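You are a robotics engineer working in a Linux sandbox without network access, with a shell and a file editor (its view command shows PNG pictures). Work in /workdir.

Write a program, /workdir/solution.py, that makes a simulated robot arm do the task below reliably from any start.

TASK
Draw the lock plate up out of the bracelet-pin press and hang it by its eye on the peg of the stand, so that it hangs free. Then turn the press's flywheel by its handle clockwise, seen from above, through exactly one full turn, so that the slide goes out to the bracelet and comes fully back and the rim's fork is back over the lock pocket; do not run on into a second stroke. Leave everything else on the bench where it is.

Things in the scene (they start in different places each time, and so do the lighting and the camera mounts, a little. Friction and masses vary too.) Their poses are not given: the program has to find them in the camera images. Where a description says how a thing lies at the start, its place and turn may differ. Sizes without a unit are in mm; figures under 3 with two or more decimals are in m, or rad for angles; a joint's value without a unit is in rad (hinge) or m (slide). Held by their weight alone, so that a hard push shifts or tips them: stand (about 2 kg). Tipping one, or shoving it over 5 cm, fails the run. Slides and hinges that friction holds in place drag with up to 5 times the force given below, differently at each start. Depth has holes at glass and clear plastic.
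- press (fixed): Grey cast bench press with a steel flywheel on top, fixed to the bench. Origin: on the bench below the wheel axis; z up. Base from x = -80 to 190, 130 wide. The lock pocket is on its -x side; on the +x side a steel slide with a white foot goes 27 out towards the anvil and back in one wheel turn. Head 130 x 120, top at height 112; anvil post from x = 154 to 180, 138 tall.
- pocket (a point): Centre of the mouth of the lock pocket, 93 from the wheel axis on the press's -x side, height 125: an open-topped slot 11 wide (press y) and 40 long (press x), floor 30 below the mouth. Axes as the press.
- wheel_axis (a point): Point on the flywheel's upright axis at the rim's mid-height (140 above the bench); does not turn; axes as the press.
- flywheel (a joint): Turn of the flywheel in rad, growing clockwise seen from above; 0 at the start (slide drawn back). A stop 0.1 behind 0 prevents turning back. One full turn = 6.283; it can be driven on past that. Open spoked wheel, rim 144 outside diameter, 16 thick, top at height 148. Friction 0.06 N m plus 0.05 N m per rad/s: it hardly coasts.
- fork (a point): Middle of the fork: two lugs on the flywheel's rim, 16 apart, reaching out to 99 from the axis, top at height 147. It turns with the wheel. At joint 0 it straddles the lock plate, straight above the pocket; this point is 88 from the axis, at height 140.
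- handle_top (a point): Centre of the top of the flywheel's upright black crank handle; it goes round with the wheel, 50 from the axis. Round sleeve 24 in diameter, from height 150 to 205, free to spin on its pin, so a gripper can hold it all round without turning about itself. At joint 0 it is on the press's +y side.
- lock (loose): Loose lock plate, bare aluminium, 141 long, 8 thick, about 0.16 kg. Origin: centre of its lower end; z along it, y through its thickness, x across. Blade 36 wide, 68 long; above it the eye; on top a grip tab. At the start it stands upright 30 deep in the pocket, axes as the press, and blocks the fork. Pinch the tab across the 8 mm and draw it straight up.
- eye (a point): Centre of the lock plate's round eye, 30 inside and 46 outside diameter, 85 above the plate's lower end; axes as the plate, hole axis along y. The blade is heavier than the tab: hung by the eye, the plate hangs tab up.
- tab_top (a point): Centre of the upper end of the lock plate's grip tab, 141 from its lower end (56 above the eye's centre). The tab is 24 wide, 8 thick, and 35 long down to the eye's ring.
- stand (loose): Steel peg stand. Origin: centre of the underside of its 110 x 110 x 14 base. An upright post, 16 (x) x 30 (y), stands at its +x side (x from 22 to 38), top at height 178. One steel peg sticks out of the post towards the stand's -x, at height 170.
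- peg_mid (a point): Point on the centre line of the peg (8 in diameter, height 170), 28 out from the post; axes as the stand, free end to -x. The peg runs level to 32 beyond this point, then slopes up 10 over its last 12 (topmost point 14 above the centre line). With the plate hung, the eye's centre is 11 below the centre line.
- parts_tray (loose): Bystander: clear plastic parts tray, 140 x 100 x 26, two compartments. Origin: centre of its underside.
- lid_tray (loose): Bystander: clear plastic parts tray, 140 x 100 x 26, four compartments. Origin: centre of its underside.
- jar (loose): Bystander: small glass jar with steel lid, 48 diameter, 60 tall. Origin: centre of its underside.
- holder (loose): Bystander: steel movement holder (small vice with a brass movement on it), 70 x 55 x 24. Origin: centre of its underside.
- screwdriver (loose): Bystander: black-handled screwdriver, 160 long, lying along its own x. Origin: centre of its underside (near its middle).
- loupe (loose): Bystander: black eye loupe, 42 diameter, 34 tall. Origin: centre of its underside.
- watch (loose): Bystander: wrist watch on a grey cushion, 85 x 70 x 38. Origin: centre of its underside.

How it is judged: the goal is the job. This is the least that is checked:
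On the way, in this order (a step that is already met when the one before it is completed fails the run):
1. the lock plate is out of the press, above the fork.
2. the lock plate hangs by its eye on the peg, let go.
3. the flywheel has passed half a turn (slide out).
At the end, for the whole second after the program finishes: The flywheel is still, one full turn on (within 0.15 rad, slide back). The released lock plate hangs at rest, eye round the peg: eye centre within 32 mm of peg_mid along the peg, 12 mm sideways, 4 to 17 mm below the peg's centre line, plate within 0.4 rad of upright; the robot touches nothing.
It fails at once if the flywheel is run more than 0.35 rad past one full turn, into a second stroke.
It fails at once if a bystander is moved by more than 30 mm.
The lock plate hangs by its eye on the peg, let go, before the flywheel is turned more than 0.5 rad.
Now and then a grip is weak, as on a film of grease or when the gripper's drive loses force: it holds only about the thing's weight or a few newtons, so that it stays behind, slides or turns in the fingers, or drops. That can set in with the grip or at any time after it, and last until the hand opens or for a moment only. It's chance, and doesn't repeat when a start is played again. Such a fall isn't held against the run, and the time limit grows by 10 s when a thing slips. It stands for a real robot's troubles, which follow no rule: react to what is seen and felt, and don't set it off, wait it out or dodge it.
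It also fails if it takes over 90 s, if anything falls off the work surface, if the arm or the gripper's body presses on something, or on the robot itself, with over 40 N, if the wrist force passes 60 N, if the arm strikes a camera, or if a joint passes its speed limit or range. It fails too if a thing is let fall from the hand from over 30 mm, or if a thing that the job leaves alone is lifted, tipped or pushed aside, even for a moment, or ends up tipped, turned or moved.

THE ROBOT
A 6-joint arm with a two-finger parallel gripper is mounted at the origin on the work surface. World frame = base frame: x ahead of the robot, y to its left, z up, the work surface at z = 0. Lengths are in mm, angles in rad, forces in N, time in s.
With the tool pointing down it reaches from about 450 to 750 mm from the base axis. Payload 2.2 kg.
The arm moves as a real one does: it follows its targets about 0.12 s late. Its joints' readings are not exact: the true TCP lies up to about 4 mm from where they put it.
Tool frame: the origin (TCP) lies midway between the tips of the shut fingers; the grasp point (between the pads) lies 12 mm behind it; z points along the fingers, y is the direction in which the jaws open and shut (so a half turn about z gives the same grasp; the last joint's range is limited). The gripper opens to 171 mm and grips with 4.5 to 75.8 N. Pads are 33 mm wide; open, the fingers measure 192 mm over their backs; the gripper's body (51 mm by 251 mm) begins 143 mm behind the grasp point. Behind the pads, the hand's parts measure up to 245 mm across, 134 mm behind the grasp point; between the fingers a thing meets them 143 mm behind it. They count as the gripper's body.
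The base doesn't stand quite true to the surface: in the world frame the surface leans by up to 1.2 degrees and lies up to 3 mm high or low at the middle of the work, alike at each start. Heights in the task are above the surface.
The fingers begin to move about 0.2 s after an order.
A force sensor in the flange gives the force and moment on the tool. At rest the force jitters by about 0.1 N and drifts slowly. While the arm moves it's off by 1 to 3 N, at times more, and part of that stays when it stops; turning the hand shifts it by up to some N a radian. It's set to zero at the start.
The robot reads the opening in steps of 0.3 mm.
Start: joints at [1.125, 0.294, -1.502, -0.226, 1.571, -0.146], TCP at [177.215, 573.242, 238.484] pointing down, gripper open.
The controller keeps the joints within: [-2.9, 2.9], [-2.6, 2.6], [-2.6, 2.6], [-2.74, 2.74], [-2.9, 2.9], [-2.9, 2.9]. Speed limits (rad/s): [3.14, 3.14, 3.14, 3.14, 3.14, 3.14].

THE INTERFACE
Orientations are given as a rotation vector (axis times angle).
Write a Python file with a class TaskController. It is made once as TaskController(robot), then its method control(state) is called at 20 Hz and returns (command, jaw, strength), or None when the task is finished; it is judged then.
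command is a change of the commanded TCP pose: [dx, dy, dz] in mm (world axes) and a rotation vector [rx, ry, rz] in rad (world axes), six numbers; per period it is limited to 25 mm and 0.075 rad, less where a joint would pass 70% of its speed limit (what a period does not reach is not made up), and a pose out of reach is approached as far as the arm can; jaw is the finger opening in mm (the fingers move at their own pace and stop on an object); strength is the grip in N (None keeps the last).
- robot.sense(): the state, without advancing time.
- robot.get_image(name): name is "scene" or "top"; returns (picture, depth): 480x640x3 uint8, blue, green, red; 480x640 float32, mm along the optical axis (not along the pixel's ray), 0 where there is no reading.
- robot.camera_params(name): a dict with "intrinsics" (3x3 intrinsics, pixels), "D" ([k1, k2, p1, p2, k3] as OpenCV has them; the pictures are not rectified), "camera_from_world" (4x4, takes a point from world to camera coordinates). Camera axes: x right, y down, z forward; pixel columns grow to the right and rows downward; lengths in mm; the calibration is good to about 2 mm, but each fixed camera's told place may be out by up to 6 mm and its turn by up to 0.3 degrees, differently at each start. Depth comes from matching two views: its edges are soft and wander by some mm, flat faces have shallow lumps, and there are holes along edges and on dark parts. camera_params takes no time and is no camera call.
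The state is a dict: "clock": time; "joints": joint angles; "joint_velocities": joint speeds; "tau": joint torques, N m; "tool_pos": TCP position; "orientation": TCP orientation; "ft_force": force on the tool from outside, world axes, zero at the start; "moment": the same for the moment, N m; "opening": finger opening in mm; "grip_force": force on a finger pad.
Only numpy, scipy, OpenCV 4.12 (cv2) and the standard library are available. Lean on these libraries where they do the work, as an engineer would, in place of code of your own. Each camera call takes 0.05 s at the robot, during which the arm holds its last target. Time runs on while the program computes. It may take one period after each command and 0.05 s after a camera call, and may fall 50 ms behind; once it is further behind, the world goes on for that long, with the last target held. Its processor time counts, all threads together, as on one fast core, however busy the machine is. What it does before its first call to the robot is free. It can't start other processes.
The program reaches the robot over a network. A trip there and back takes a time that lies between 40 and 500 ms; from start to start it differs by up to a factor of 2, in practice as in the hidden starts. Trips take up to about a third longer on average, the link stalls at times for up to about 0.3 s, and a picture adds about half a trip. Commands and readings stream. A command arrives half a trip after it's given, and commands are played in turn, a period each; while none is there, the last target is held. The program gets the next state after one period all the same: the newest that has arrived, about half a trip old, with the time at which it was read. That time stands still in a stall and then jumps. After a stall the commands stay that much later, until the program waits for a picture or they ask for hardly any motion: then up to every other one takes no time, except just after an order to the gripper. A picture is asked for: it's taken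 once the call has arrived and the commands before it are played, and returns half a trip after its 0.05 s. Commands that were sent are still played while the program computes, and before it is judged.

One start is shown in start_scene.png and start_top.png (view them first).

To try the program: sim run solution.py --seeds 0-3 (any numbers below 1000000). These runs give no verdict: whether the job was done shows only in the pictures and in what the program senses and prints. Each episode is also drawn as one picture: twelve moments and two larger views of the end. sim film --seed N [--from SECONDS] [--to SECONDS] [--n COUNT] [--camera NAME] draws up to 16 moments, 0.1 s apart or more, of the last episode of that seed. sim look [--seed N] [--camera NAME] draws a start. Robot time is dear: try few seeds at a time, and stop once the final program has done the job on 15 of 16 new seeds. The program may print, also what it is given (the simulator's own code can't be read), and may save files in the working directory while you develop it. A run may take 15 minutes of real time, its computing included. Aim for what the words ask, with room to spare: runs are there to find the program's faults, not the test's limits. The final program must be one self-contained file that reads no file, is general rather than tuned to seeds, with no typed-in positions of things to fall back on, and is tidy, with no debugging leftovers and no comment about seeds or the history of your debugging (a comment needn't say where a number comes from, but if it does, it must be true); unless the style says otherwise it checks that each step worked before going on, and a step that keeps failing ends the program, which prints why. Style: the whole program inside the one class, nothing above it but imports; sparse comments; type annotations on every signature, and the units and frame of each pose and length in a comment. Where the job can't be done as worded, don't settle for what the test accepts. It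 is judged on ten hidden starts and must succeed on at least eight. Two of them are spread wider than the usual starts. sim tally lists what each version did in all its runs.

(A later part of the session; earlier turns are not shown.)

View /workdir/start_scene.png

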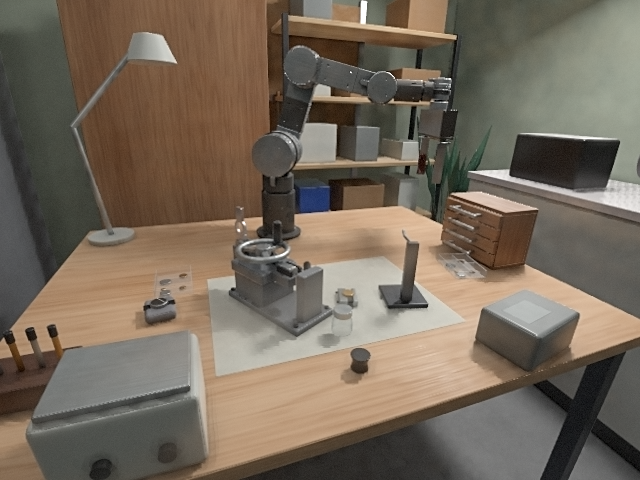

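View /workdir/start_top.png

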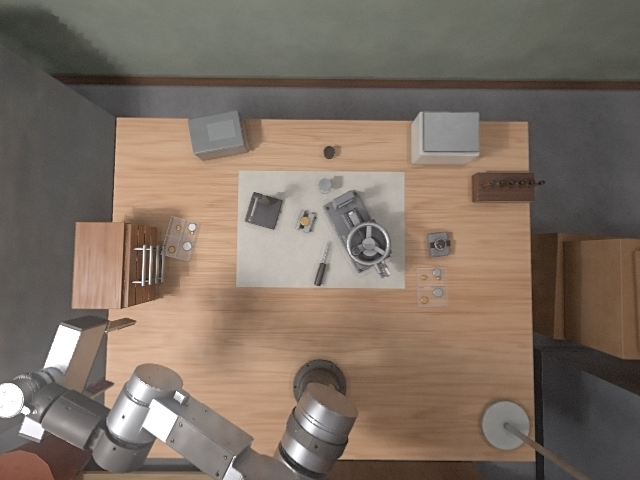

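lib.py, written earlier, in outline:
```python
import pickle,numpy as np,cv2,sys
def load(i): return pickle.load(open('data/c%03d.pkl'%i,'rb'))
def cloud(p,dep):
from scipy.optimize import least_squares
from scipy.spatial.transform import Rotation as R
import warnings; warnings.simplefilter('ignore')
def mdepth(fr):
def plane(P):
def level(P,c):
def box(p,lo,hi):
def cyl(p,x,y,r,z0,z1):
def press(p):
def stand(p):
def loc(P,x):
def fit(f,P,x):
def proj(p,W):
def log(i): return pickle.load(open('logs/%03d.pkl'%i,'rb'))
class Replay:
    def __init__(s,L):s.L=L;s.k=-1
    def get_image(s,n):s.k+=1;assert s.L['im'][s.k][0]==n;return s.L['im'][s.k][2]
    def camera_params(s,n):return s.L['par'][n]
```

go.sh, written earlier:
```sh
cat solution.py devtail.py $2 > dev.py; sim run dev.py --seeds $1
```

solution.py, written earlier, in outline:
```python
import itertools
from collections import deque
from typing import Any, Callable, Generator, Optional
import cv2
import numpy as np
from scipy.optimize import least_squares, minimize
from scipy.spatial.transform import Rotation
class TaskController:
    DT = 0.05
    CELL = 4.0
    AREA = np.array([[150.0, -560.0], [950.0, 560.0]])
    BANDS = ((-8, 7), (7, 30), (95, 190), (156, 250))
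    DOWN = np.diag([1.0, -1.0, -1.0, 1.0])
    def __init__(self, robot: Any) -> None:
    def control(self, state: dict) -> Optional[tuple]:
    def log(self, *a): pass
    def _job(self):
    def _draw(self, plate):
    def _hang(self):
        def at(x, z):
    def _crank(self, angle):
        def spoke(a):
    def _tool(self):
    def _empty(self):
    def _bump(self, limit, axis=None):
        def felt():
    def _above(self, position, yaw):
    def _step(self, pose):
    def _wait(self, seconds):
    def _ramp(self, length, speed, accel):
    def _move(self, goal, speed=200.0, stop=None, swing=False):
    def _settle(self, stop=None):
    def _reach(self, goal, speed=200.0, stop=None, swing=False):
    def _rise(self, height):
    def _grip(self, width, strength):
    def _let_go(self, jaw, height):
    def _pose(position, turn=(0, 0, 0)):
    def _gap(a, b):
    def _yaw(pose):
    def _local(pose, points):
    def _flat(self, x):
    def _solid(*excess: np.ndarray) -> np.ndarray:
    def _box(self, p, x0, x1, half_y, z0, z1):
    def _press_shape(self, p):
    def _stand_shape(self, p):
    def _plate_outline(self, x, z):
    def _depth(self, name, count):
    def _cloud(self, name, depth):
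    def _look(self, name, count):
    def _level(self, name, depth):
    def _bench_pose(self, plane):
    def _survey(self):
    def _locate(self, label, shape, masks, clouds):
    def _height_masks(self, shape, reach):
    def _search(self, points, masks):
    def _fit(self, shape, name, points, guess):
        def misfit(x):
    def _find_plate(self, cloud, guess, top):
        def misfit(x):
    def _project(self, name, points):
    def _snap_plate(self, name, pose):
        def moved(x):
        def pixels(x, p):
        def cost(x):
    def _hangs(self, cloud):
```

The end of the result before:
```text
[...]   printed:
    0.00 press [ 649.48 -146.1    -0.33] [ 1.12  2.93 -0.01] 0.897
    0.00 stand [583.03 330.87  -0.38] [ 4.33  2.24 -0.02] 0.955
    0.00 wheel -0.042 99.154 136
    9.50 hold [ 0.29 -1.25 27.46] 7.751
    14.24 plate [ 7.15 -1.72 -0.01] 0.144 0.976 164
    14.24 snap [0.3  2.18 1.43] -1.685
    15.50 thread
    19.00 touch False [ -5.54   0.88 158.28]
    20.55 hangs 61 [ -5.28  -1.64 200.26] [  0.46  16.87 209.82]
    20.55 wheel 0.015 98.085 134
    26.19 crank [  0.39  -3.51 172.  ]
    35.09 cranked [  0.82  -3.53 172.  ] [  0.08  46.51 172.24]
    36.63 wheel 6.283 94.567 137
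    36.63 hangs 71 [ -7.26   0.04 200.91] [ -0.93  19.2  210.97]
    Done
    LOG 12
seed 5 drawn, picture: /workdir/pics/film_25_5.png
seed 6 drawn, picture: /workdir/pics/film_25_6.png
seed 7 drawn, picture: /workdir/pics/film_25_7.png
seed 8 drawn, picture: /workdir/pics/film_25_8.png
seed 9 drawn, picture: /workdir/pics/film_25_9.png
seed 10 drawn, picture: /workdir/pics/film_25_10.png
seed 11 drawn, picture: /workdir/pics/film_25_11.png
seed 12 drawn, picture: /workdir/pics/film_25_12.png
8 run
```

```bash
cd /workdir; cat > chk.py <<'E'
from lib import *
import solution
t=solution.TaskController(None);T=[]
for i in range(1,13):
    L=log(i);t.robot=Replay(L);t.wheel_zero=0;t._survey();t.robot.k=2
    p=t._local(t.stand_seen,t._look('scene',2));n=(abs(p-[-8,0,210])<[30,22,20]).all(1).sum()
    S=[(s,o) for s,o in L['rec'] if o is not None]
    C=np.array([t._local(L['bench'],s['tool_pos']) for s,o in S if 6<s['opening']<9 and o[2]>40]);C=C[C[:,2]>270]
    d=lambda F,q:np.linalg.norm((C-tf(F,[q]))[:,:2],axis=1).min().round()
    g=[s['grip_force']/o[2] for k,(s,o) in enumerate(S) if k>12 and o[1]==0 and o[2]>20 and S[k-10][1][2]==o[2]]
    J=np.array([s['joints'] for s,o in S]);V=np.array([s['joint_velocities'] for s,o in S])
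    print(i,'empty-peg pts',n,'handle',d(t.press,[0,50,0]),'tip',d(t.stand,[-50,0,0]),'grip',round(min(g),2),abs(J).max(0).round(1),abs(V).max(0).round(1))
    u=t._project('scene',tf(t.stand_seen,[[0,0,140]]))[0].astype(int)
    T.append(cv2.resize(L['im'][-1][2][0][u[1]-42:u[1]+42,u[0]-30:u[0]+30],None,fx=4,fy=4,interpolation=2))
cv2.imwrite('pics/a.png',np.vstack([np.hstack(T[:6]),np.hstack(T[6:])]))
E
python3 chk.py
```

View /workdir/pics/a.png

```text
1 empty-peg pts 0 handle 105.0 tip 38.0 grip 1.0 [1.1 0.7 1.7 0.4 1.6 1.4] [0.6 0.4 0.6 0.6 0.2 0.6]
2 empty-peg pts 0 handle 61.0 tip 37.0 grip 0.98 [1.1 0.5 2.2 0.5 1.6 1.3] [0.9 0.6 0.8 0.7 0.3 0.5]
3 empty-peg pts 0 handle 105.0 tip 38.0 grip 0.29 [1.1 0.5 2.  0.5 1.6 1.5] [0.7 0.4 0.5 0.6 0.2 1.7]
4 empty-peg pts 0 handle 105.0 tip 38.0 grip 1.0 [1.1 0.5 2.2 0.5 1.6 1.2] [0.8 0.6 0.7 0.7 0.1 0.7]
5 empty-peg pts 0 handle 105.0 tip 38.0 grip 1.0 [1.1 0.4 2.1 0.5 1.6 1.3] [0.8 0.5 0.5 0.6 0.2 1.6]
6 empty-peg pts 0 handle 104.0 tip 37.0 grip 1.0 [1.1 0.4 2.  0.5 1.6 1.4] [0.7 0.4 0.5 0.6 0.1 0.7]
7 empty-peg pts 0 handle 104.0 tip 37.0 grip 1.0 [1.1 0.5 2.1 0.5 1.6 1.2] [0.8 0.5 0.5 0.6 0.1 0.8]
8 empty-peg pts 0 handle 104.0 tip 37.0 grip 1.0 [1.1 0.5 1.9 0.5 1.6 1. ] [0.8 0.5 0.5 0.6 0.1 0.6]
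9 empty-peg pts 0 handle 105.0 tip 38.0 grip 1.0 [1.1 0.7 2.2 0.4 1.6 1.2] [0.8 0.6 0.5 0.7 0.2 1.7]
10 empty-peg pts 0 handle 104.0 tip 37.0 grip 0.68 [1.1 0.5 2.  0.5 1.6 0.7] [0.7 0.6 0.7 0.6 0.2 0.5]
11 empty-peg pts 0 handle 104.0 tip 38.0 grip 1.0 [1.1 0.7 1.7 0.4 1.6 1.7] [0.6 0.3 0.5 0.6 0.2 1.7]
12 empty-peg pts 0 handle 105.0 tip 39.0 grip 0.98 [1.1 0.7 1.7 0.4 1.6 0.8] [0.7 0.5 0.5 0.6 0.3 0.6]
```

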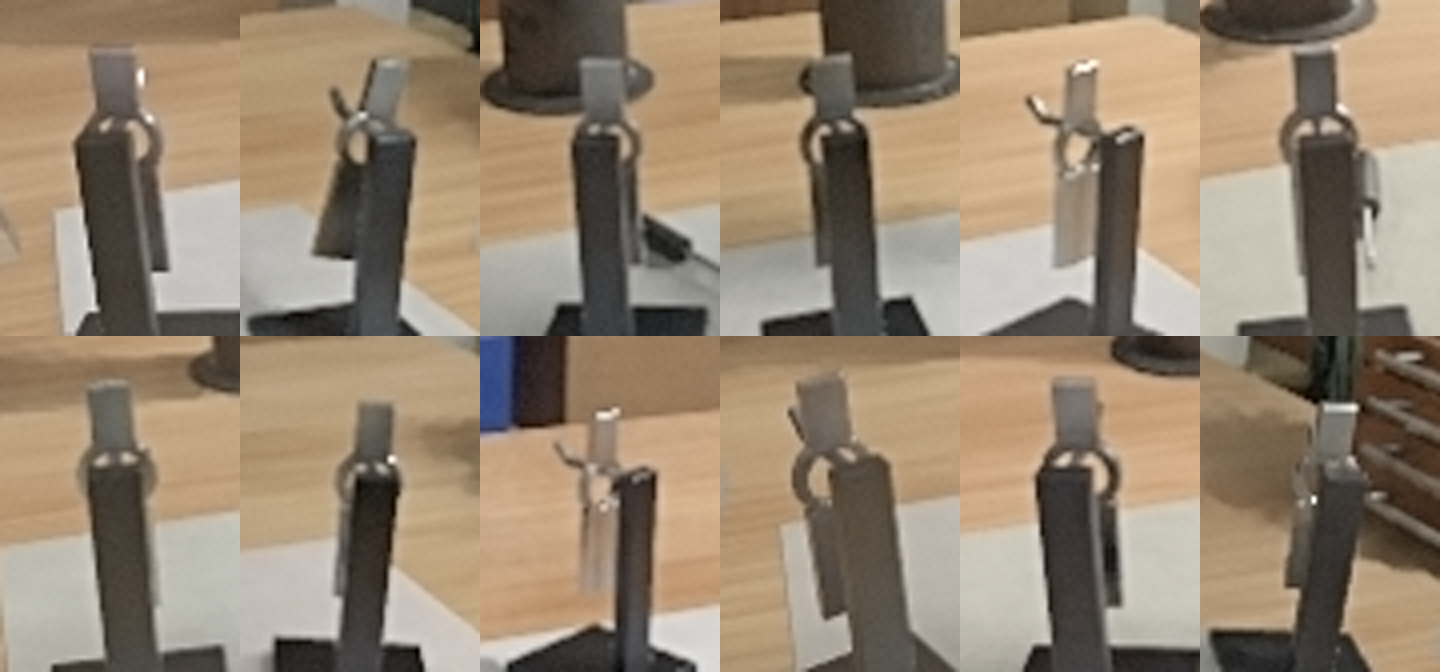

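```bash
cd /workdir; cp solution.py v2.py; cat > solution.py <<'E'
from collections import deque
from itertools import product
from typing import Any, Callable, Generator, Optional, Sequence

import cv2
import numpy as np
from numpy.typing import ArrayLike
from scipy.optimize import least_squares, minimize
from scipy.spatial.transform import Rotation


class TaskController:
    """Hangs the press's lock plate on the peg, then cranks the flywheel one turn clockwise."""

    # Units throughout: mm, rad, N, s. Poses are 4x4 matrices, points are rows of (x, y, z).
    # Frames: "bench" is the world frame levelled onto the work surface as measured;
    # "press", "stand" and "tool" are the task's; "plate" has the lock's axes, origin at the eye.
    # Each camera has its own slightly shifted bench frame; "seen" marks the scene camera's.

    Steps = Generator[np.ndarray, None, Any]  # one command per period: mm and rad, world axes
    Guard = Callable[[], bool]
    Shape = Callable[[np.ndarray], np.ndarray]  # points in a thing's frame to signed distance, mm

    PERIOD = 0.05  # s
    AREA = np.array([[150.0, -560.0], [950.0, 560.0]])  # corners of the search area, mm, bench
    CELL = 4.0  # search grid, mm, bench
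    BANDS = ((-8, 7), (7, 30), (95, 190), (156, 250))  # height classes, mm, bench
    PEG_FRONT, PEG_MID = -80.0, -6.0  # x clear of the peg's tip and at its middle, mm, stand
    CRANK = 50.0  # handle's distance from the wheel axis, mm
    PLATE_THICKNESS, HANDLE_WIDTH = 8.0, 24.0  # mm, along the tool's y

    def __init__(self, robot: Any) -> None:
        self.robot = robot
        self.state: dict = {}
        self.forces: deque = deque(maxlen=3)  # latest wrist forces, N, world axes
        self.jaw, self.strength = 50.0, 20.0  # mm, N
        self.bench = np.eye(4)  # pose of the bench frame, mm, world
        self.target = np.eye(4)  # commanded tool pose, mm, bench
        self.press, self.stand = np.eye(4), np.eye(4)  # poses, mm, bench
        self.press_seen, self.stand_seen = np.eye(4), np.eye(4)  # poses, mm, seen
        self.hold = np.eye(4)  # pose of the gripped plate, mm, tool
        self.wheel_zero = 0.0  # wheel angle as seen at the start, rad
        self.origins: dict = {}  # camera centres, mm, each camera's bench frame
        self.rays: dict = {}  # pixel rays per mm of depth, each camera's bench frame
        self.views: dict = {}  # pose of each camera's bench frame, mm, camera frame
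        self.press_masks = self._height_masks(self._press_shape, 208.0)
        self.stand_masks = self._height_masks(self._stand_shape, 96.0)
        self.script = self._job()

    def control(self, state: dict) -> Optional[tuple[np.ndarray, float, float]]:
        self.state = state
        self.forces.append(state["ft_force"])
        try:
            return next(self.script), self.jaw, self.strength
        except StopIteration:
            print("Done: the lock plate hangs on the peg and the flywheel has made one turn.")
        except RuntimeError as reason:
            print(f"Stopped: {reason}.")
        return None

    # ---- The job ----

    def _job(self) -> Steps:
        # Heights: TCP, mm, bench. Openings: mm.
        self._survey()
        self.target = self._tool()
        yield from self._rise(280)
        yield from self._wait(0.7)
        self.target = self._tool()  # The arm rests below its target until it first moves.

        for _ in range(4):
            if (yield from self._draw_plate()):
                yield from self._hang_plate()
            yield from self._let_go(40, 260)
            _, cloud = self._look(2)
            if self._plate_hangs(cloud):
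                break
        else:
            raise RuntimeError("the lock plate could not be drawn and hung")

        angle = self._wheel_angle(cloud, 0.0)
        for _ in range(5):
            angle = yield from self._crank(angle)
            yield from self._let_go(50, 240)
            _, cloud = self._look(3)
            angle = self._wheel_angle(cloud, angle)
            if abs(angle - 2 * np.pi) < 0.08:
                break
        else:
            raise RuntimeError("the flywheel could not be brought to one full turn")
        if not self._plate_hangs(cloud):
            raise RuntimeError("the lock plate no longer hangs on the peg")

    def _draw_plate(self) -> Steps:
        # plate, grasp and the offsets from them: mm, bench.
        plate = self.press @ self._pose([-93, 0, 180])
        grasp = self._pointing_down(plate[:3, 3] + [0, 0, 27], self._yaw(plate))
        self.jaw = 50.0
        yield from self._rise(275)
        yield from self._reach(self._pose([0, 0, 65]) @ grasp, 400, swing=True)
        if not (yield from self._reach(grasp, 70, [self._bump(8)])):
            return False
        if (yield from self._grip(self.PLATE_THICKNESS, 50)) is None:
            if self._empty():
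                raise RuntimeError("the lock plate is neither in its pocket nor on the peg")
            return False
        self.hold = np.linalg.inv(self._tool()) @ plate
        self.hold[1, 3] = 0
        return (yield from self._shift([0, 0, 62], 70, [self._bump(25), self._empty]))

    def _hang_plate(self) -> Steps:
        # Eye positions: mm, stand. At the carrying height the blade clears handle and post.
        held = [self._empty]
        facing = self._pointing_down(self.stand[:3, 3], self._yaw(self.stand) + np.pi / 2)
        yaw = np.copysign(np.pi / 2, self._yaw(np.linalg.inv(self.stand) @ facing @ self.hold))
        if not (yield from self._shift([0, 0, 60], 150, held)):
            return
        if not (yield from self._move(self._eye_at(self.PEG_FRONT, 302, yaw), 300, held)):
            return
        for _ in range(3):
            if (yield from self._measure_hold(yaw)) and (yield from self._thread(yaw)):
                return
            if self._empty():
                return
        raise RuntimeError("the plate's eye could not be lined up with the peg")

    def _measure_hold(self, yaw: float) -> Steps:
        """Sees the eye next to the peg with one camera, so that calibration errors cancel."""
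        # yaw: the plate's, rad, stand. eye, sight: mm, stand. guess, seen: poses, mm, seen.
        eye = np.array([self.PEG_FRONT, 0, 225])
        sight = self._local(self.stand_seen, self.origins["scene"]) - eye
        slant = np.arctan(sight[1] / sight[0])
        yaw += slant - np.clip(slant, -0.85, 0.85)  # Never show the plate edge-on.
        if not (yield from self._reach(self._eye_at(eye[0], eye[2], yaw), 150, [self._empty])):
            return False
        guess = self.stand_seen @ self._pose(eye, [0, 0, yaw])
        picture, cloud = self._look(2)
        seen = self._find_plate(cloud, guess)
        if seen is None:
            return False
        seen = self._snap_plate(picture, seen)
        self.hold = np.linalg.inv(self._tool()) @ self.stand @ np.linalg.inv(self.stand_seen) @ seen
        return True

    def _thread(self, yaw: float) -> Steps:
        """Passes the eye over the peg's tip and lowers it until the peg is felt; else backs off."""
        # yaw: the plate's, rad, stand. Eye positions: mm, stand.
        if not (yield from self._reach(self._eye_at(-68, 178, yaw), 150, [self._empty])):
            return False
        guards = [self._bump(3.5), self._empty]
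        if ((yield from self._move(self._eye_at(-42, 176, yaw), 25, guards))
                and (yield from self._reach(self._eye_at(self.PEG_MID, 168, yaw), 50, guards))):
            guards = [self._bump(2.0, upward=True)]
            if not (yield from self._reach(self._eye_at(self.PEG_MID, 148, yaw), 10, guards)):
                yield from self._rise(self._tool()[2, 3])
                return True
        if not self._empty():
            yield from self._rise(self._eye_at(self.PEG_MID, 176, yaw)[2, 3])
            yield from self._move(self._eye_at(self.PEG_FRONT, 178, yaw), 50)
        return False

    def _eye_at(self, x: float, z: float, yaw: float) -> np.ndarray:
        # Tool pose (mm, bench) that holds the plate upright, eye at x, z and yaw (mm, rad, stand).
        return self.stand @ self._pose([x, 0, z], [0, 0, yaw]) @ np.linalg.inv(self.hold)

    def _crank(self, start: float) -> Steps:
        """Turns the wheel from the start angle towards one full turn; returns the angle reached."""
        # grasp, contact, centre (of the TCP's circle), arm, give: mm, bench. Angles: rad.
        handle = self.press[:3, 3] + self._spoke(start) + [0, 0, 172]
        grasp = self._pointing_down(handle, self._yaw(self.press) - start)
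        self.jaw = 60.0
        yield from self._reach(self._pose([0, 0, 65]) @ grasp, 350, swing=True)
        if not (yield from self._reach(grasp, 70, [self._bump(8)])):
            return start
        jammed, zero = self._bump(35), np.mean(self.forces, axis=0)
        contact = yield from self._grip(self.HANDLE_WIDTH, 25)
        if contact is None:
            return start

        centre = contact - self._spoke(start)
        covariance, give = np.diag([1.0, 1.0, 0.0]), np.zeros(3)
        rest = 2 * np.pi - start
        for angle in start + rest * self._ramp(abs(rest), 0.8, 1.2):
            # The handle keeps the TCP on the true circle; a Kalman filter tracks its centre.
            arm = (self._tool()[:3, 3] - centre) * [1, 1, 0]
            out = arm / np.linalg.norm(arm)
            along = np.cross(out, [0, 0, 1])
            covariance += 0.05 * np.outer(along, along) + 0.01 * np.outer(out, out)
            gain = covariance @ out / (out @ covariance @ out + 0.3)
            centre += gain * (arm @ out - self.CRANK)
            covariance -= np.outer(gain, out @ covariance)
            push = self.state["ft_force"] - zero
            give = 0.95 * give + 0.012 * (push - along * (push @ along))
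            yield self._nudge(centre + give + self._spoke(angle) - self.target[:3, 3])
            if jammed() or not self._holds(self.HANDLE_WIDTH):
                return angle
        yield from self._wait(0.4)
        return 2 * np.pi

    def _spoke(self, angle: float) -> np.ndarray:
        # From the wheel axis to the handle at a clockwise wheel angle (rad): mm, bench axes.
        return self.press[:3, :3] @ [np.sin(angle), np.cos(angle), 0] * self.CRANK

    # ---- Hand and arm ----

    def _grip(self, width: float, strength: float) -> Steps:
        """Closes gently while giving way to the thing, then squeezes."""
        # width: mm. strength: N. Returns the TCP as both pads touched (mm, bench), None if missed.
        zero, across = np.mean(self.forces, axis=0), self.target[:3, 1]
        self.jaw, self.strength = 0.0, 7.0
        for _ in range(70):
            push = (self.state["ft_force"] - zero) @ across
            yield self._nudge(across * np.clip(0.03 * push, -0.4, 0.4))
            if self.state["opening"] < width + 0.6:
                break
        contact = self._tool()[:3, 3]
        for k in range(20):
            self.strength = float(np.interp(k, [4, 12], [7.0, strength]))
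            yield self._nudge(self._gap(self.target, self._tool())[0] * [0.3, 0.3, 0])
        return contact if self._holds(width) else None

    def _let_go(self, opening: float, height: float) -> Steps:
        # opening: mm. height to withdraw to: TCP, mm, bench.
        self.jaw = opening
        for _ in range(50):
            yield from self._wait(self.PERIOD)
            if self.state["opening"] > opening - 3:
                break
        else:
            raise RuntimeError("the fingers do not open")
        yield from self._rise(height)
        yield from self._wait(0.15)

    def _holds(self, width: float) -> bool:
        # width: mm, along the tool's y.
        return abs(self.state["opening"] - width) < 3

    def _empty(self) -> bool:
        return self.state["opening"] < self.PLATE_THICKNESS / 2

    def _bump(self, limit: float, upward: bool = False) -> Guard:
        """A guard that trips once the wrist force has changed by the limit (N) from now."""
        zero = np.mean(self.forces, axis=0)

        def felt() -> bool:
            change = self.state["ft_force"] - zero
            return (change[2] if upward else np.linalg.norm(change)) > limit

        return felt

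    def _reach(self, goal: np.ndarray, speed: float, guards: Sequence[Guard] = (),
               swing: bool = False) -> Steps:
        """Like _move, but also waits until the arm has arrived."""
        # goal: tool pose, mm, bench. speed: mm/s.
        for _ in range(3):
            if not (yield from self._move(goal, speed, guards, swing)):
                return False
            for k in range(30):
                yield from self._wait(self.PERIOD)
                if any(guard() for guard in guards):
                    return False
                shift, turn = self._gap(self._tool(), goal)
                if k >= 6 and np.linalg.norm(shift) < 1.5 and np.linalg.norm(turn) < 0.01:
                    return True
            self.target = self._tool()
        raise RuntimeError(f"the arm cannot reach {goal[:3, 3].round()} mm")

    def _move(self, goal: np.ndarray, speed: float, guards: Sequence[Guard] = (),
              swing: bool = False) -> Steps:
        """Moves straight, or swings round the base; returns False if a guard trips."""
        # start, goal: tool poses, mm, bench. speed: mm/s. Turns are kept to about 1 rad/s.
        start = self.target
        sweep = self._bearing(goal[:3, 3]) - self._bearing(start[:3, 3]) if swing else 0.0
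        shift, turn = self._gap(start, self._pose(turn=[0, 0, -sweep]) @ goal)
        length = max(np.linalg.norm(goal[:3, 3] - start[:3, 3]),
                     np.linalg.norm(turn + [0, 0, sweep]) * speed)
        for share in self._ramp(length, speed, 600.0):
            pose = self._pose(start[:3, 3] + share * shift, share * turn)
            pose[:3, :3] = pose[:3, :3] @ start[:3, :3]
            yield self._command(self._pose(turn=[0, 0, share * sweep]) @ pose)
            if any(guard() for guard in guards):
                return False
        return True

    def _shift(self, offset: ArrayLike, speed: float, guards: Sequence[Guard] = ()) -> Steps:
        # offset: mm, bench axes. speed: mm/s.
        return (yield from self._move(self._pose(offset) @ self.target, speed, guards))

    def _rise(self, height: float) -> Steps:
        # height: least height of the TCP, mm, bench.
        yield from self._shift([0, 0, max(height - self.target[2, 3], 0)], 200)

    def _wait(self, seconds: float) -> Steps:
        """Holds still, counting only periods that bring a fresh reading."""
        for _ in range(round(seconds / self.PERIOD)):
            clock = self.state["clock"]
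            while self.state["clock"] <= clock:
                yield np.zeros(6)

    def _ramp(self, length: float, speed: float, accel: float) -> np.ndarray:
        # Share of a path done after each period. length: mm or rad; the others per s and per s^2.
        speed = min(speed, np.sqrt(length * accel) + 1e-6)
        cruise = np.ones(int(length / speed / self.PERIOD) + 1)
        rate = np.convolve(cruise, np.hanning(int(speed / accel / self.PERIOD) + 3)[1:-1])
        return np.cumsum(rate) / rate.sum()

    def _nudge(self, offset: np.ndarray) -> np.ndarray:
        # offset: mm, bench axes. Returns a command: mm and rad, world axes.
        return self._command(self._pose(offset) @ self.target)

    def _command(self, pose: np.ndarray) -> np.ndarray:
        # pose: next tool pose, mm, bench. Returns a command: mm and rad, world axes.
        shift, turn = self._gap(self.target, pose)
        self.target = pose
        return np.r_[self.bench[:3, :3] @ shift, self.bench[:3, :3] @ turn]

    def _tool(self) -> np.ndarray:
        # Measured tool pose, mm, bench.
        reading = self._pose(self.state["tool_pos"], self.state["orientation"])
        return np.linalg.inv(self.bench) @ reading

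    # ---- Vision ----

    def _survey(self) -> None:
        depths = {name: self._capture(name, 3)[1] for name in ("top", "scene")}
        planes = [self._level_camera(name, depth) for name, depth in depths.items()]
        self.bench = self._bench_pose(np.mean(planes, axis=0))
        clouds = {name: self._cloud(name, depth) for name, depth in depths.items()}
        self.press, self.press_seen = self._locate(
            "press", self._press_shape, self.press_masks, clouds)
        self.stand, self.stand_seen = self._locate(
            "stand", self._stand_shape, self.stand_masks, clouds)
        self.wheel_zero = self._wheel_angle(clouds["scene"], 0.0)

    def _capture(self, name: str, count: int) -> tuple[np.ndarray, np.ndarray]:
        # Mean picture, and mean depth per pixel: mm along the optical axis, 0 if unknown.
        pictures, depths = zip(*(self.robot.get_image(name) for _ in range(count)))
        depths = np.reshape(depths, (count, -1))
        valid = (depths > 0).sum(0)
        depth = np.where(valid > count // 2, depths.sum(0) / np.maximum(valid, 1), 0)
        return np.mean(pictures, axis=0, dtype=np.float32), depth

    def _look(self, count: int) -> tuple[np.ndarray, np.ndarray]:
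        # The scene camera's picture and its points: mm, seen.
        picture, depth = self._capture("scene", count)
        return picture, self._cloud("scene", depth)

    def _cloud(self, name: str, depth: np.ndarray) -> np.ndarray:
        # depth: mm along the optical axis. Returns points: mm, the camera's bench frame.
        return self.origins[name] + self.rays[name][depth > 0] * depth[depth > 0, None]

    def _level_camera(self, name: str, depth: np.ndarray) -> np.ndarray:
        """Fits the work surface in a depth image and sets up the camera's bench frame on it."""
        # camera, points: mm, world axes. Returns the plane as _bench_pose takes it.
        params = self.robot.camera_params(name)
        pixels = np.stack(np.meshgrid(np.arange(640.0), np.arange(480.0)), -1).reshape(-1, 1, 2)
        rays = cv2.undistortPoints(pixels, params["intrinsics"], params["D"])[:, 0]
        camera = np.linalg.inv(params["camera_from_world"])
        rays = np.c_[rays, np.ones(len(rays))] @ camera[:3, :3].T
        points = (camera[:3, 3] + rays * depth[:, None])[::3] - [*self.AREA.mean(0), 0]
        points = points[(abs(points) < [300, 450, 35]).all(1)]
        terms, plane = np.c_[points[:, :2], np.ones(len(points))], np.zeros(3)
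        for margin in (35, 12, 6, 4, 4):
            near = abs(terms @ plane - points[:, 2]) < margin
            plane = np.linalg.lstsq(terms[near], points[near, 2], rcond=None)[0]
        bench = self._bench_pose(plane)
        self.origins[name] = self._local(bench, camera[:3, 3])
        self.rays[name] = rays @ bench[:3, :3]
        self.views[name] = params["camera_from_world"] @ bench
        return plane

    def _bench_pose(self, plane: np.ndarray) -> np.ndarray:
        # plane: slopes in x and y, height at the middle of AREA. Height and result: mm, world.
        x, y = self.AREA.mean(0)
        return self._pose([x, y, plane[2]], [plane[1], -plane[0], 0]) @ self._pose([-x, -y, 0])

    def _locate(self, label: str, shape: Shape, masks: list[np.ndarray],
                clouds: dict[str, np.ndarray]) -> tuple[np.ndarray, np.ndarray]:
        # Returns the pose by both cameras (mm, bench) and by the scene camera alone (mm, seen).
        guess = self._search(np.vstack(list(clouds.values())), masks)
        top, _ = self._fit(shape, "top", clouds["top"], guess)
        scene, share = self._fit(shape, "scene", clouds["scene"], top)
        if share < 0.6 or np.linalg.norm(top[:2] - scene[:2]) > 30:
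            raise RuntimeError(f"the {label} was not found")
        return self._standing((top + scene) / 2), self._standing(scene)

    def _height_masks(self, shape: Shape, reach: float) -> list[np.ndarray]:
        # A shape from above, one mask per height class, out to +-reach: mm, its own frame.
        grid, levels = np.arange(-reach, reach + 1, self.CELL), np.arange(-1.0, 240.0, 6.0)
        points = np.stack(np.meshgrid(grid, grid, levels, indexing="ij"), -1)
        inside = shape(points.reshape(-1, 3)).reshape(points.shape[:3]) < 0
        height = np.where(inside, levels, -1).max(-1)
        near = cv2.dilate((height > 5).astype(np.uint8), np.ones((7, 7))) > 0
        masks = [near & (height > low) & (height <= high) for low, high in self.BANDS]
        return [np.float32(mask / mask.sum()) for mask in masks]

    def _search(self, cloud: np.ndarray, masks: list[np.ndarray]) -> np.ndarray:
        # cloud: mm, bench. Returns the best matching (x, y, yaw): mm and rad, bench.
        size = ((self.AREA[1] - self.AREA[0]) / self.CELL).astype(int)
        layers = []
        for low, high in self.BANDS:
            x, y, _ = cloud[(cloud[:, 2] > low) & (cloud[:, 2] <= high)].T
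            layers.append(np.float32(np.histogram2d(x, y, size, self.AREA.T)[0] > 0))
        middle, headings = len(masks[0]) // 2, range(-180, 180, 10)
        scores = np.ones((len(headings), *size))
        for score, heading in zip(scores, headings):
            turn = cv2.getRotationMatrix2D((middle, middle), heading, 1)
            for layer, mask in zip(layers, masks):
                kernel = cv2.warpAffine(mask, turn, mask.shape)
                score *= cv2.filter2D(layer, -1, kernel, borderType=cv2.BORDER_CONSTANT)
        best, *cell = np.unravel_index(scores.argmax(), scores.shape)
        return np.r_[self.AREA[0] + np.add(cell, 0.5) * self.CELL, np.radians(headings[best])]

    def _fit(self, shape: Shape, name: str, cloud: np.ndarray,
             guess: np.ndarray) -> tuple[np.ndarray, float]:
        """Puts a shape on the points and out of the free air before them; also rates the fit."""
        # cloud, and (x, y, yaw) of guess and result: mm and rad, the camera's bench frame.
        points = cloud[np.linalg.norm(cloud[:, :2] - guess[:2], axis=1) < 230]
        points = points[shape(self._local(self._standing(guess), points)) < 25]
        points = points[::len(points) // 3000 + 1]
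        raised = points[:, 2] > 30
        if raised.sum() < 20:
            return guess, 0.0
        sight = self.origins[name] - points
        probes = np.vstack([points, points + 10 * sight / np.linalg.norm(sight, axis=1)[:, None]])

        def misfit(place: np.ndarray) -> np.ndarray:
            surface, air = shape(self._local(self._standing(place), probes)).reshape(2, -1)
            return np.r_[np.minimum(surface, points[:, 2]), np.minimum(air, 0)]

        starts = [guess + [dx, dy, 0] for dx, dy in product(range(-12, 13, 6), repeat=2)]
        start = starts[np.argmin([np.log1p((misfit(s) / 3) ** 2).sum() for s in starts])]
        fit = least_squares(misfit, start, loss="cauchy", f_scale=3, x_scale=[1, 1, 0.01],
                            ftol=1e-6, max_nfev=30)
        return fit.x, np.mean(abs(fit.fun[:len(points)][raised]) < 5)

    def _find_plate(self, cloud: np.ndarray, guess: np.ndarray) -> Optional[np.ndarray]:
        """Matches the depth silhouette below the fingers; the plate may have slid or turned."""
        # cloud, guess, result: mm, seen. camera, points, hits, (x, z, tilt): mm and rad, guess.
        camera, points = self._local(guess, self.origins["scene"]), self._local(guess, cloud)
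        side = np.sign(camera[1])
        front = points[:, 1] * side
        blade = (abs(front) < 20) & (np.linalg.norm(points, axis=1) < 110) & (points[:, 2] < -15)
        if blade.sum() < 30:
            return None
        face = np.percentile(front[blade], 60)
        y = (face - self.PLATE_THICKNESS / 2) * side
        hits = camera + (points - camera) * ((y - camera[1]) / (points[:, 1] - camera[1]))[:, None]
        solid = np.select([abs(front - face) < 12, front < face - 25], [1.0, -1.0])
        use = (solid != 0) & (abs(hits[:, 0]) < 80) & (hits[:, 2] > -125) & (hits[:, 2] < 20)
        hits, solid = hits[use], solid[use]

        def placed(place: np.ndarray) -> np.ndarray:
            return self._pose([place[0], y, place[1]], [0, place[2], 0])

        def misfit(place: np.ndarray) -> np.ndarray:
            return solid + np.tanh(self._plate_outline(self._local(placed(place), hits)) / 3)

        starts = [np.array([x - 40 * np.sin(tilt), z, tilt]) for x, z, tilt in
                  product(range(-16, 17, 8), range(-22, 9, 10), np.linspace(-0.6, 0.6, 7))]
        start = starts[np.argmin([np.square(misfit(s)).sum() for s in starts])]
        fit = least_squares(misfit, start, x_scale=[1, 1, 0.02], max_nfev=25)
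        covered = fit.fun < solid
        overlap = (covered & (solid > 0)).sum() / (covered | (solid > 0)).sum()
        return guess @ placed(fit.x) if overlap > 0.7 else None

    def _snap_plate(self, picture: np.ndarray, pose: np.ndarray) -> np.ndarray:
        """Refines the plate's pose on the picture's edges, which are truer than the depth's."""
        # pose, result: mm, seen. Outline and offsets (eye x, z, lower end x): mm, plate.
        sx, sy, sz = np.sign(self._local(pose, self.origins["scene"]))
        outline = [(18 * s, -3 * s * sx * sy, z, 0, 0, 1)
                   for s, z in product((-1, 1), range(-81, -20, 3))]
        outline += [(x, 3 * sy * sz, -85, 1, 0, 0) for x in range(-14, 15, 2)]
        for radius, degrees in ((15, np.r_[0:360:15]), (23, np.r_[-30:41:10, 140:211:10])):
            outline += [(radius * np.cos(a), 0, radius * np.sin(a), -np.sin(a), 0, np.cos(a))
                        for a in np.radians(degrees)]
        points, tangents = (part.copy() for part in np.hsplit(np.array(outline), 2))
        params = self.robot.camera_params("scene")

        def placed(offsets: np.ndarray) -> np.ndarray:
            x, z, end_x = offsets
            return pose @ self._pose([x, 0, z], [0, (x - end_x) / 85, 0])

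        def pixels(plate: np.ndarray, spots: np.ndarray) -> np.ndarray:
            view = self.views["scene"] @ plate
            return cv2.projectPoints(spots, cv2.Rodrigues(view[:3, :3])[0], view[:3, 3].copy(),
                                     params["intrinsics"], params["D"])[0][:, 0]

        normals = (pixels(pose, points + tangents) - pixels(pose, points))[:, ::-1] * [1, -1]
        normals *= 0.7 / np.linalg.norm(normals, axis=1)[:, None]
        smooth = cv2.GaussianBlur(picture, (0, 0), 0.6)

        def cost(offsets: np.ndarray) -> float:
            edge = pixels(placed(offsets), points)
            sides = np.float32([edge + normals, edge - normals])
            left, right = cv2.remap(smooth, sides, None, cv2.INTER_CUBIC)
            contrast = np.log1p(np.linalg.norm(left - right, axis=1) / 10).mean()
            return 0.0007 * offsets @ offsets - contrast

        start = min(np.array(list(product(np.linspace(-4, 4, 5), repeat=3))), key=cost)
        options = {"initial_simplex": start + np.eye(4, 3), "xatol": 0.1, "fatol": 0.01}
        return placed(minimize(cost, start, method="Nelder-Mead", options=options).x)

    def _plate_hangs(self, cloud: np.ndarray) -> bool:
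        """Whether the tab stands upright above the peg."""
        # cloud: mm, seen. points, tab: mm, stand.
        points = self._local(self.stand_seen, cloud)
        tab = points[(abs(points - [self.PEG_MID, 0, 210]) < [34, 25, 20]).all(1)]
        return len(tab) >= 8 and abs(np.median(tab[:, 1])) < 16

    def _wheel_angle(self, cloud: np.ndarray, expected: float) -> float:
        """The wheel's clockwise turn (rad) by its handle, within half a turn of the expected."""
        # cloud: mm, seen. points, offsets, camera: mm, press.
        points = self._local(self.press_seen, cloud)
        on_track = abs(np.hypot(points[:, 0], points[:, 1]) - self.CRANK) < 20
        points = points[on_track & (abs(points[:, 2] - 181) < 18), :2]
        angles = expected + np.arange(-np.pi, np.pi, 0.005)
        offsets = points - self.CRANK * np.c_[np.sin(angles), np.cos(angles)][:, None]
        camera = self._local(self.press_seen, self.origins["scene"])
        misfit = np.linalg.norm(offsets, axis=2) - self.HANDLE_WIDTH / 2
        score = ((offsets @ camera[:2] > 0) * np.exp(-(misfit / 3) ** 2)).sum(1)
        if score.max() < 8:
            raise RuntimeError("the crank handle was not found")
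        return angles[score.argmax()] - self.wheel_zero

    # ---- Shapes, as signed distances in mm ----

    def _press_shape(self, points: np.ndarray) -> np.ndarray:
        # points and sizes: mm, press.
        boxes = ((-80, 190, 65, -50, 18),  # base
                 (-60, 60, 55, -50, 100), (-65, 65, 60, 88, 112),  # column, head
                 (154, 180, 35, -50, 138), (40, 125, 27, 88, 124),  # anvil post, slide guide
                 (-118, -50, 14, 88, 125),  # pocket
                 (-111, -75, 4, 95, 195), (-105, -81, 4, 95, 236))  # lock plate
        x, y, z = points.T
        rim = np.hypot(np.hypot(x, y) - 64, z - 140) - 8
        hub = self._solid(np.hypot(x, y) - 18, z - 152)
        handle = self._solid(np.hypot(x, y - self.CRANK) - self.HANDLE_WIDTH / 2, abs(z - 175) - 30)
        return np.min([rim, hub, handle] + [self._box(points, box) for box in boxes], axis=0)

    def _stand_shape(self, points: np.ndarray) -> np.ndarray:
        # points and sizes of base, post and peg: mm, stand.
        boxes = ((-55, 55, 55, -50, 14), (22, 38, 15, -50, 178), (-45, 30, 4, 166, 174))
        return np.min([self._box(points, box) for box in boxes], axis=0)

    def _plate_outline(self, points: np.ndarray) -> np.ndarray:
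        # points and sizes: mm, plate; y is ignored.
        x, _, z = points.T
        radius = np.hypot(x, z)
        blade = self._solid(abs(x) - 18, abs(z + 51) - 34)
        tab = self._solid(abs(x) - 12, abs(z - 36) - 20)
        return np.maximum(np.min([radius - 23, blade, tab], axis=0), 15 - radius)

    def _box(self, points: np.ndarray, box: Sequence[float]) -> np.ndarray:
        # points and box: mm, in one frame; the box is symmetric about y = 0.
        x, y, z = points.T
        back, front, half_width, bottom, top = box
        return self._solid(np.maximum(back - x, x - front), abs(y) - half_width,
                           np.maximum(bottom - z, z - top))

    @staticmethod
    def _solid(*excess: np.ndarray) -> np.ndarray:
        # excess: how far points lie outside each of some perpendicular bounds, mm.
        return np.linalg.norm(np.maximum(excess, 0), axis=0) + np.minimum(np.max(excess, axis=0), 0)

    # ---- Poses ----

    def _pointing_down(self, position: np.ndarray, yaw: float) -> np.ndarray:
        """A tool pose with this yaw or its opposite, whichever twists the last joint less."""
        # position, yaw and result: mm and rad, bench.
        bearing = self._bearing(position)
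        yaw = bearing + (yaw - bearing + np.pi / 2) % np.pi - np.pi / 2
        return self._pose(position, [0, 0, yaw]) @ self._pose(turn=[np.pi, 0, 0])

    def _standing(self, place: np.ndarray) -> np.ndarray:
        # (x, y, yaw) as a pose on the surface: mm and rad, bench.
        return self._pose([place[0], place[1], 0], [0, 0, place[2]])

    @staticmethod
    def _pose(position: ArrayLike = (0, 0, 0), turn: ArrayLike = (0, 0, 0)) -> np.ndarray:
        # position: mm; turn: rotation vector, rad; both in the parent frame.
        pose = np.eye(4)
        pose[:3, :3] = Rotation.from_rotvec(np.array(turn, float)).as_matrix()
        pose[:3, 3] = position
        return pose

    @staticmethod
    def _gap(start: np.ndarray, end: np.ndarray) -> tuple[np.ndarray, np.ndarray]:
        # Shift (mm) and rotation vector (rad) between two poses, in their parent frame's axes.
        turn = Rotation.from_matrix(end[:3, :3] @ start[:3, :3].T).as_rotvec()
        return end[:3, 3] - start[:3, 3], turn

    @staticmethod
    def _local(pose: np.ndarray, points: np.ndarray) -> np.ndarray:
        # Points (mm) from the pose's parent frame into its own.
        return (points - pose[:3, 3]) @ pose[:3, :3]

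    @staticmethod
    def _yaw(pose: np.ndarray) -> float:
        # Heading of the pose's x axis: rad, parent frame.
        return np.arctan2(pose[1, 0], pose[0, 0])

    @staticmethod
    def _bearing(position: np.ndarray) -> float:
        # Direction (rad) of a position (mm, bench) from the robot's base.
        return np.arctan2(position[1], position[0])
E
cat >> devtail.py <<'E'
    def _locate(s,l,*a):
        r=super()._locate(l,*a); s.log(l,r[0][:2,3],s._yaw(r[0])); return r
    def _wheel_angle(s,c,e):
        r=super()._wheel_angle(c,e)
        if e: s.log('wheel',r,'expected',e)
        return r
    def _plate_hangs(s,c):
        r=super()._plate_hangs(c); p=s._local(s.stand_seen,c); t=p[(abs(p-[-6,0,210])<[34,25,20]).all(1)]
        s.log('hangs',r,len(t),np.median(t,0) if len(t) else ''); return r
    def _draw_plate(s):
        s.phase=('draw',s.state['clock']); r=yield from super()._draw_plate()
        if not r: s.log('DRAW FAILED',s.state['opening'])
        return r
    def _measure_hold(s,y):
        r=yield from super()._measure_hold(y); s.log('hold',r,s.hold[:3,3],s.hold[0,2]); return r
    def _thread(s,y):
        r=yield from super()._thread(y); s.log('thread',r,(np.linalg.inv(s.stand)@s._tool()@s.hold)[:3,3],s.state['opening']); return r
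E
cat > inj.py <<'E'

_B2=TaskController
class TaskController(_B2):
    """Artificial faults, to exercise the retry paths."""
    n_grip=0; n_hold=0; window=(0,0,0)
    def _grip(s,w,f):
        r=yield from super()._grip(w,f); s.n_grip+=1; t=s.state['clock']
        if s.n_grip==1: s.window=(t-.1,t+.6,12)      # plate stays behind
        if s.n_grip==2:                               # plate sits 13 mm lower in the fingers
            s.jaw=13; yield from s._wait(.6); yield from s._shift([0,0,13],50); s.jaw=0; yield from s._wait(.7)
        if s.n_grip==3: s.window=(t+3.3,t+4.6,60)    # handle lost in mid turn
        if s.n_grip==4: s.window=(t+4.4,t+9,25)      # handle slides along the pads near the end
        return r
    def _measure_hold(s,y):
        r=yield from super()._measure_hold(y); s.n_hold+=1
        if s.n_hold==1: s.hold[2,3]-=17               # eye misses the peg
        return r
    def control(s,st):
        o=super().control(st)
        if o is not None and s.window[0]<st['clock']<s.window[1] and o[1]==0: o=(o[0],s.window[2],o[2])
        return o
E
python3 - <<'E'
from lib import *
for i in(3,10):
    S=[(s,o) for s,o in log(i)['rec'] if o is not None]
    print(i,[(round(s['clock'],2),round(s['grip_force']),o[2]) for k,(s,o) in enumerate(S) if k>12 and o[1]==0 and o[2]>20 and S[k-10][1][2]==o[2] and s['grip_force']<.9*o[2]])
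E
awk 'length>100' solution.py; sh go.sh 6-6 inj.py
```

```text
3 [(15.13, 17, np.float64(50.0)), (15.19, 15, np.float64(50.0)), (15.24, 15, np.float64(50.0))]
10 [(10.72, 36, np.float64(50.0)), (10.78, 34, np.float64(50.0)), (10.82, 34, np.float64(50.0)), (10.88, 34, np.float64(50.0)), (10.93, 34, np.float64(50.0)), (10.97, 34, np.float64(50.0)), (11.03, 34, np.float64(50.0)), (11.07, 34, np.float64(50.0)), (11.12, 34, np.float64(50.0)), (11.12, 34, np.float64(50.0)), (11.12, 34, np.float64(50.0)), (11.12, 34, np.float64(50.0)), (11.12, 34, np.float64(50.0)), (11.37, 34, np.float64(50.0)), (11.43, 34, np.float64(50.0)), (11.47, 34, np.float64(50.0)), (11.53, 34, np.float64(50.0)), (11.57, 34, np.float64(50.0)), (11.62, 34, np.float64(50.0)), (11.67, 34, np.float64(50.0)), (11.72, 34, np.float64(50.0)), (11.78, 34, np.float64(50.0)), (11.82, 34, np.float64(50.0)), (11.88, 34, np.float64(50.0)), (11.92, 34, np.float64(50.0)), (11.97, 34, np.float64(50.0)), (12.03, 34, np.float64(50.0)), (12.07, 34, np.float64(50.0)), (12.12, 34, np.float64(50.0)), (12.18, 34, np.float64(50.0)), (12.22, 34, np.float64(50.0)), (12.28, 34, np.float64(50.0)), (12.32, 34, np.float64(50.0)), (12.37, 34, np.float64(50.0)), (12.43, 34, np.float64(50.0)), (12.47, 34, np.float64(50.0)), (12.53, 34, np.float64(50.0)), (12.57, 34, np.float64(50.0)), (12.62, 34, np.float64(50.0)), (12.68, 34, np.float64(50.0)), (12.72, 34, np.float64(50.0)), (12.78, 34, np.float64(50.0)), (12.82, 34, np.float64(50.0)), (12.88, 34, np.float64(50.0)), (12.93, 34, np.float64(50.0)), (12.96, 34, np.float64(50.0)), (12.96, 34, np.float64(50.0)), (12.96, 34, np.float64(50.0)), (13.12, 34, np.float64(50.0)), (13.18, 34, np.float64(50.0)), (13.22, 34, np.float64(50.0)), (13.28, 34, np.float64(50.0)), (13.32, 34, np.float64(50.0)), (13.37, 34, np.float64(50.0)), (13.43, 34, np.float64(50.0)), (13.47, 34, np.float64(50.0)), (13.53, 34, np.float64(50.0)), (13.57, 34, np.float64(50.0)), (13.62, 34, np.float64(50.0)), (13.68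, 34, np.float64(50.0)), (13.72, 34, np.float64(50.0)), (13.78, 34, np.float64(50.0)), (13.82, 34, np.float64(50.0)), (13.88, 34, np.float64(50.0)), (13.93, 34, np.float64(50.0)), (13.97, 34, np.float64(50.0)), (14.02, 34, np.float64(50.0)), (14.07, 34, np.float64(50.0)), (14.12, 34, np.float64(50.0)), (14.51, 34, np.float64(50.0)), (14.56, 34, np.float64(50.0)), (14.6, 34, np.float64(50.0)), (14.66, 34, np.float64(50.0)), (14.71, 34, np.float64(50.0)), (14.75, 34, np.float64(50.0)), (14.81, 34, np.float64(50.0)), (14.86, 34, np.float64(50.0)), (14.91, 34, np.float64(50.0)), (14.96, 34, np.float64(50.0)), (15.01, 34, np.float64(50.0)), (15.06, 34, np.float64(50.0)), (15.11, 34, np.float64(50.0)), (15.16, 34, np.float64(50.0)), (15.2, 34, np.float64(50.0)), (15.26, 34, np.float64(50.0)), (15.31, 34, np.float64(50.0)), (15.36, 34, np.float64(50.0)), (15.41, 34, np.float64(50.0)), (15.46, 34, np.float64(50.0)), (15.51, 34, np.float64(50.0)), (15.56, 34, np.float64(50.0)), (15.61, 34, np.float64(50.0)), (15.64, 34, np.float64(50.0)), (15.71, 34, np.float64(50.0)), (15.76, 34, np.float64(50.0)), (15.81, 34, np.float64(50.0)), (15.85, 34, np.float64(50.0)), (15.9, 34, np.float64(50.0)), (15.95, 34, np.float64(50.0)), (16.01, 34, np.float64(50.0)), (16.06, 34, np.float64(50.0)), (16.11, 34, np.float64(50.0)), (16.16, 34, np.float64(50.0)), (16.19, 34, np.float64(50.0)), (16.26, 34, np.float64(50.0)), (16.31, 34, np.float64(50.0)), (16.36, 34, np.float64(50.0)), (16.38, 34, np.float64(50.0)), (16.45, 34, np.float64(50.0)), (16.51, 34, np.float64(50.0)), (16.56, 34, np.float64(50.0)), (16.61, 34, np.float64(50.0)), (16.65, 34, np.float64(50.0)), (16.71, 34, np.float64(50.0)), (16.76, 34, np.float64(50.0)), (16.81, 34, np.float64(50.0)), (16.86, 34, np.float64(50.0)), (16.91, 34, np.float64(50.0)), (16.96, 34, np.float64(50.0)), (17.01, 34, np.float64(50.0)), (17.05, 34, np.float64(50.0)), (17.11, 34, np.float64(50.0)), (17.16, 34, np.float64(50.0)), (17.21, 34, np.float64(50.0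)), (17.26, 34, np.float64(50.0)), (17.31, 34, np.float64(50.0)), (17.36, 34, np.float64(50.0)), (17.41, 34, np.float64(50.0)), (17.46, 34, np.float64(50.0)), (17.51, 34, np.float64(50.0)), (17.55, 34, np.float64(50.0)), (17.61, 34, np.float64(50.0)), (17.65, 34, np.float64(50.0)), (17.71, 34, np.float64(50.0)), (17.76, 34, np.float64(50.0)), (17.81, 34, np.float64(50.0)), (17.86, 34, np.float64(50.0)), (17.91, 34, np.float64(50.0)), (17.95, 34, np.float64(50.0)), (18.01, 34, np.float64(50.0)), (18.06, 34, np.float64(50.0)), (18.11, 34, np.float64(50.0)), (18.16, 34, np.float64(50.0)), (18.21, 34, np.float64(50.0)), (18.25, 34, np.float64(50.0)), (18.31, 34, np.float64(50.0)), (18.36, 34, np.float64(50.0)), (18.41, 34, np.float64(50.0)), (18.46, 34, np.float64(50.0)), (18.51, 34, np.float64(50.0)), (18.55, 34, np.float64(50.0)), (18.61, 34, np.float64(50.0)), (18.66, 34, np.float64(50.0)), (18.7, 34, np.float64(50.0)), (18.76, 34, np.float64(50.0)), (18.8, 34, np.float64(50.0)), (18.85, 34, np.float64(50.0))]
seed 6: ran (63.93 s, 1.47 s of it while the program computed)
  peaks (forces smoothed over 0.04 s; joint_speed as a share of its limit): {'wrist_N': 8.07, 'joint_speed': 0.28}
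  printed:
    0.00 press [514.31 195.89] -0.119
    0.00 stand [ 627.45 -128.35] -0.173
    11.00 hangs False 0 
    21.77 hold True [-2.41 -3.97 38.54] -0.029
    24.73 thread False [-70.89   0.52 178.39] 7.751
    25.68 hold True [-1.4  -2.93 39.49] -0.002
    30.44 thread True [ -4.76  -0.43 158.82] 7.751
    31.82 hangs True 62 [ -3.17  -2.36 200.65]
    42.53 wheel 2.569 expected 2.764
    54.67 wheel 6.178 expected 6.283
    61.93 wheel 6.293 expected 6.283
    61.93 hangs True 66 [ -3.4   -2.78 202.23]
    Done: the lock plate hangs on the peg and the flywheel has made one turn.
    LOG 13
seed 6 drawn, picture: /workdir/pics/film_26_6.png
1 run
```

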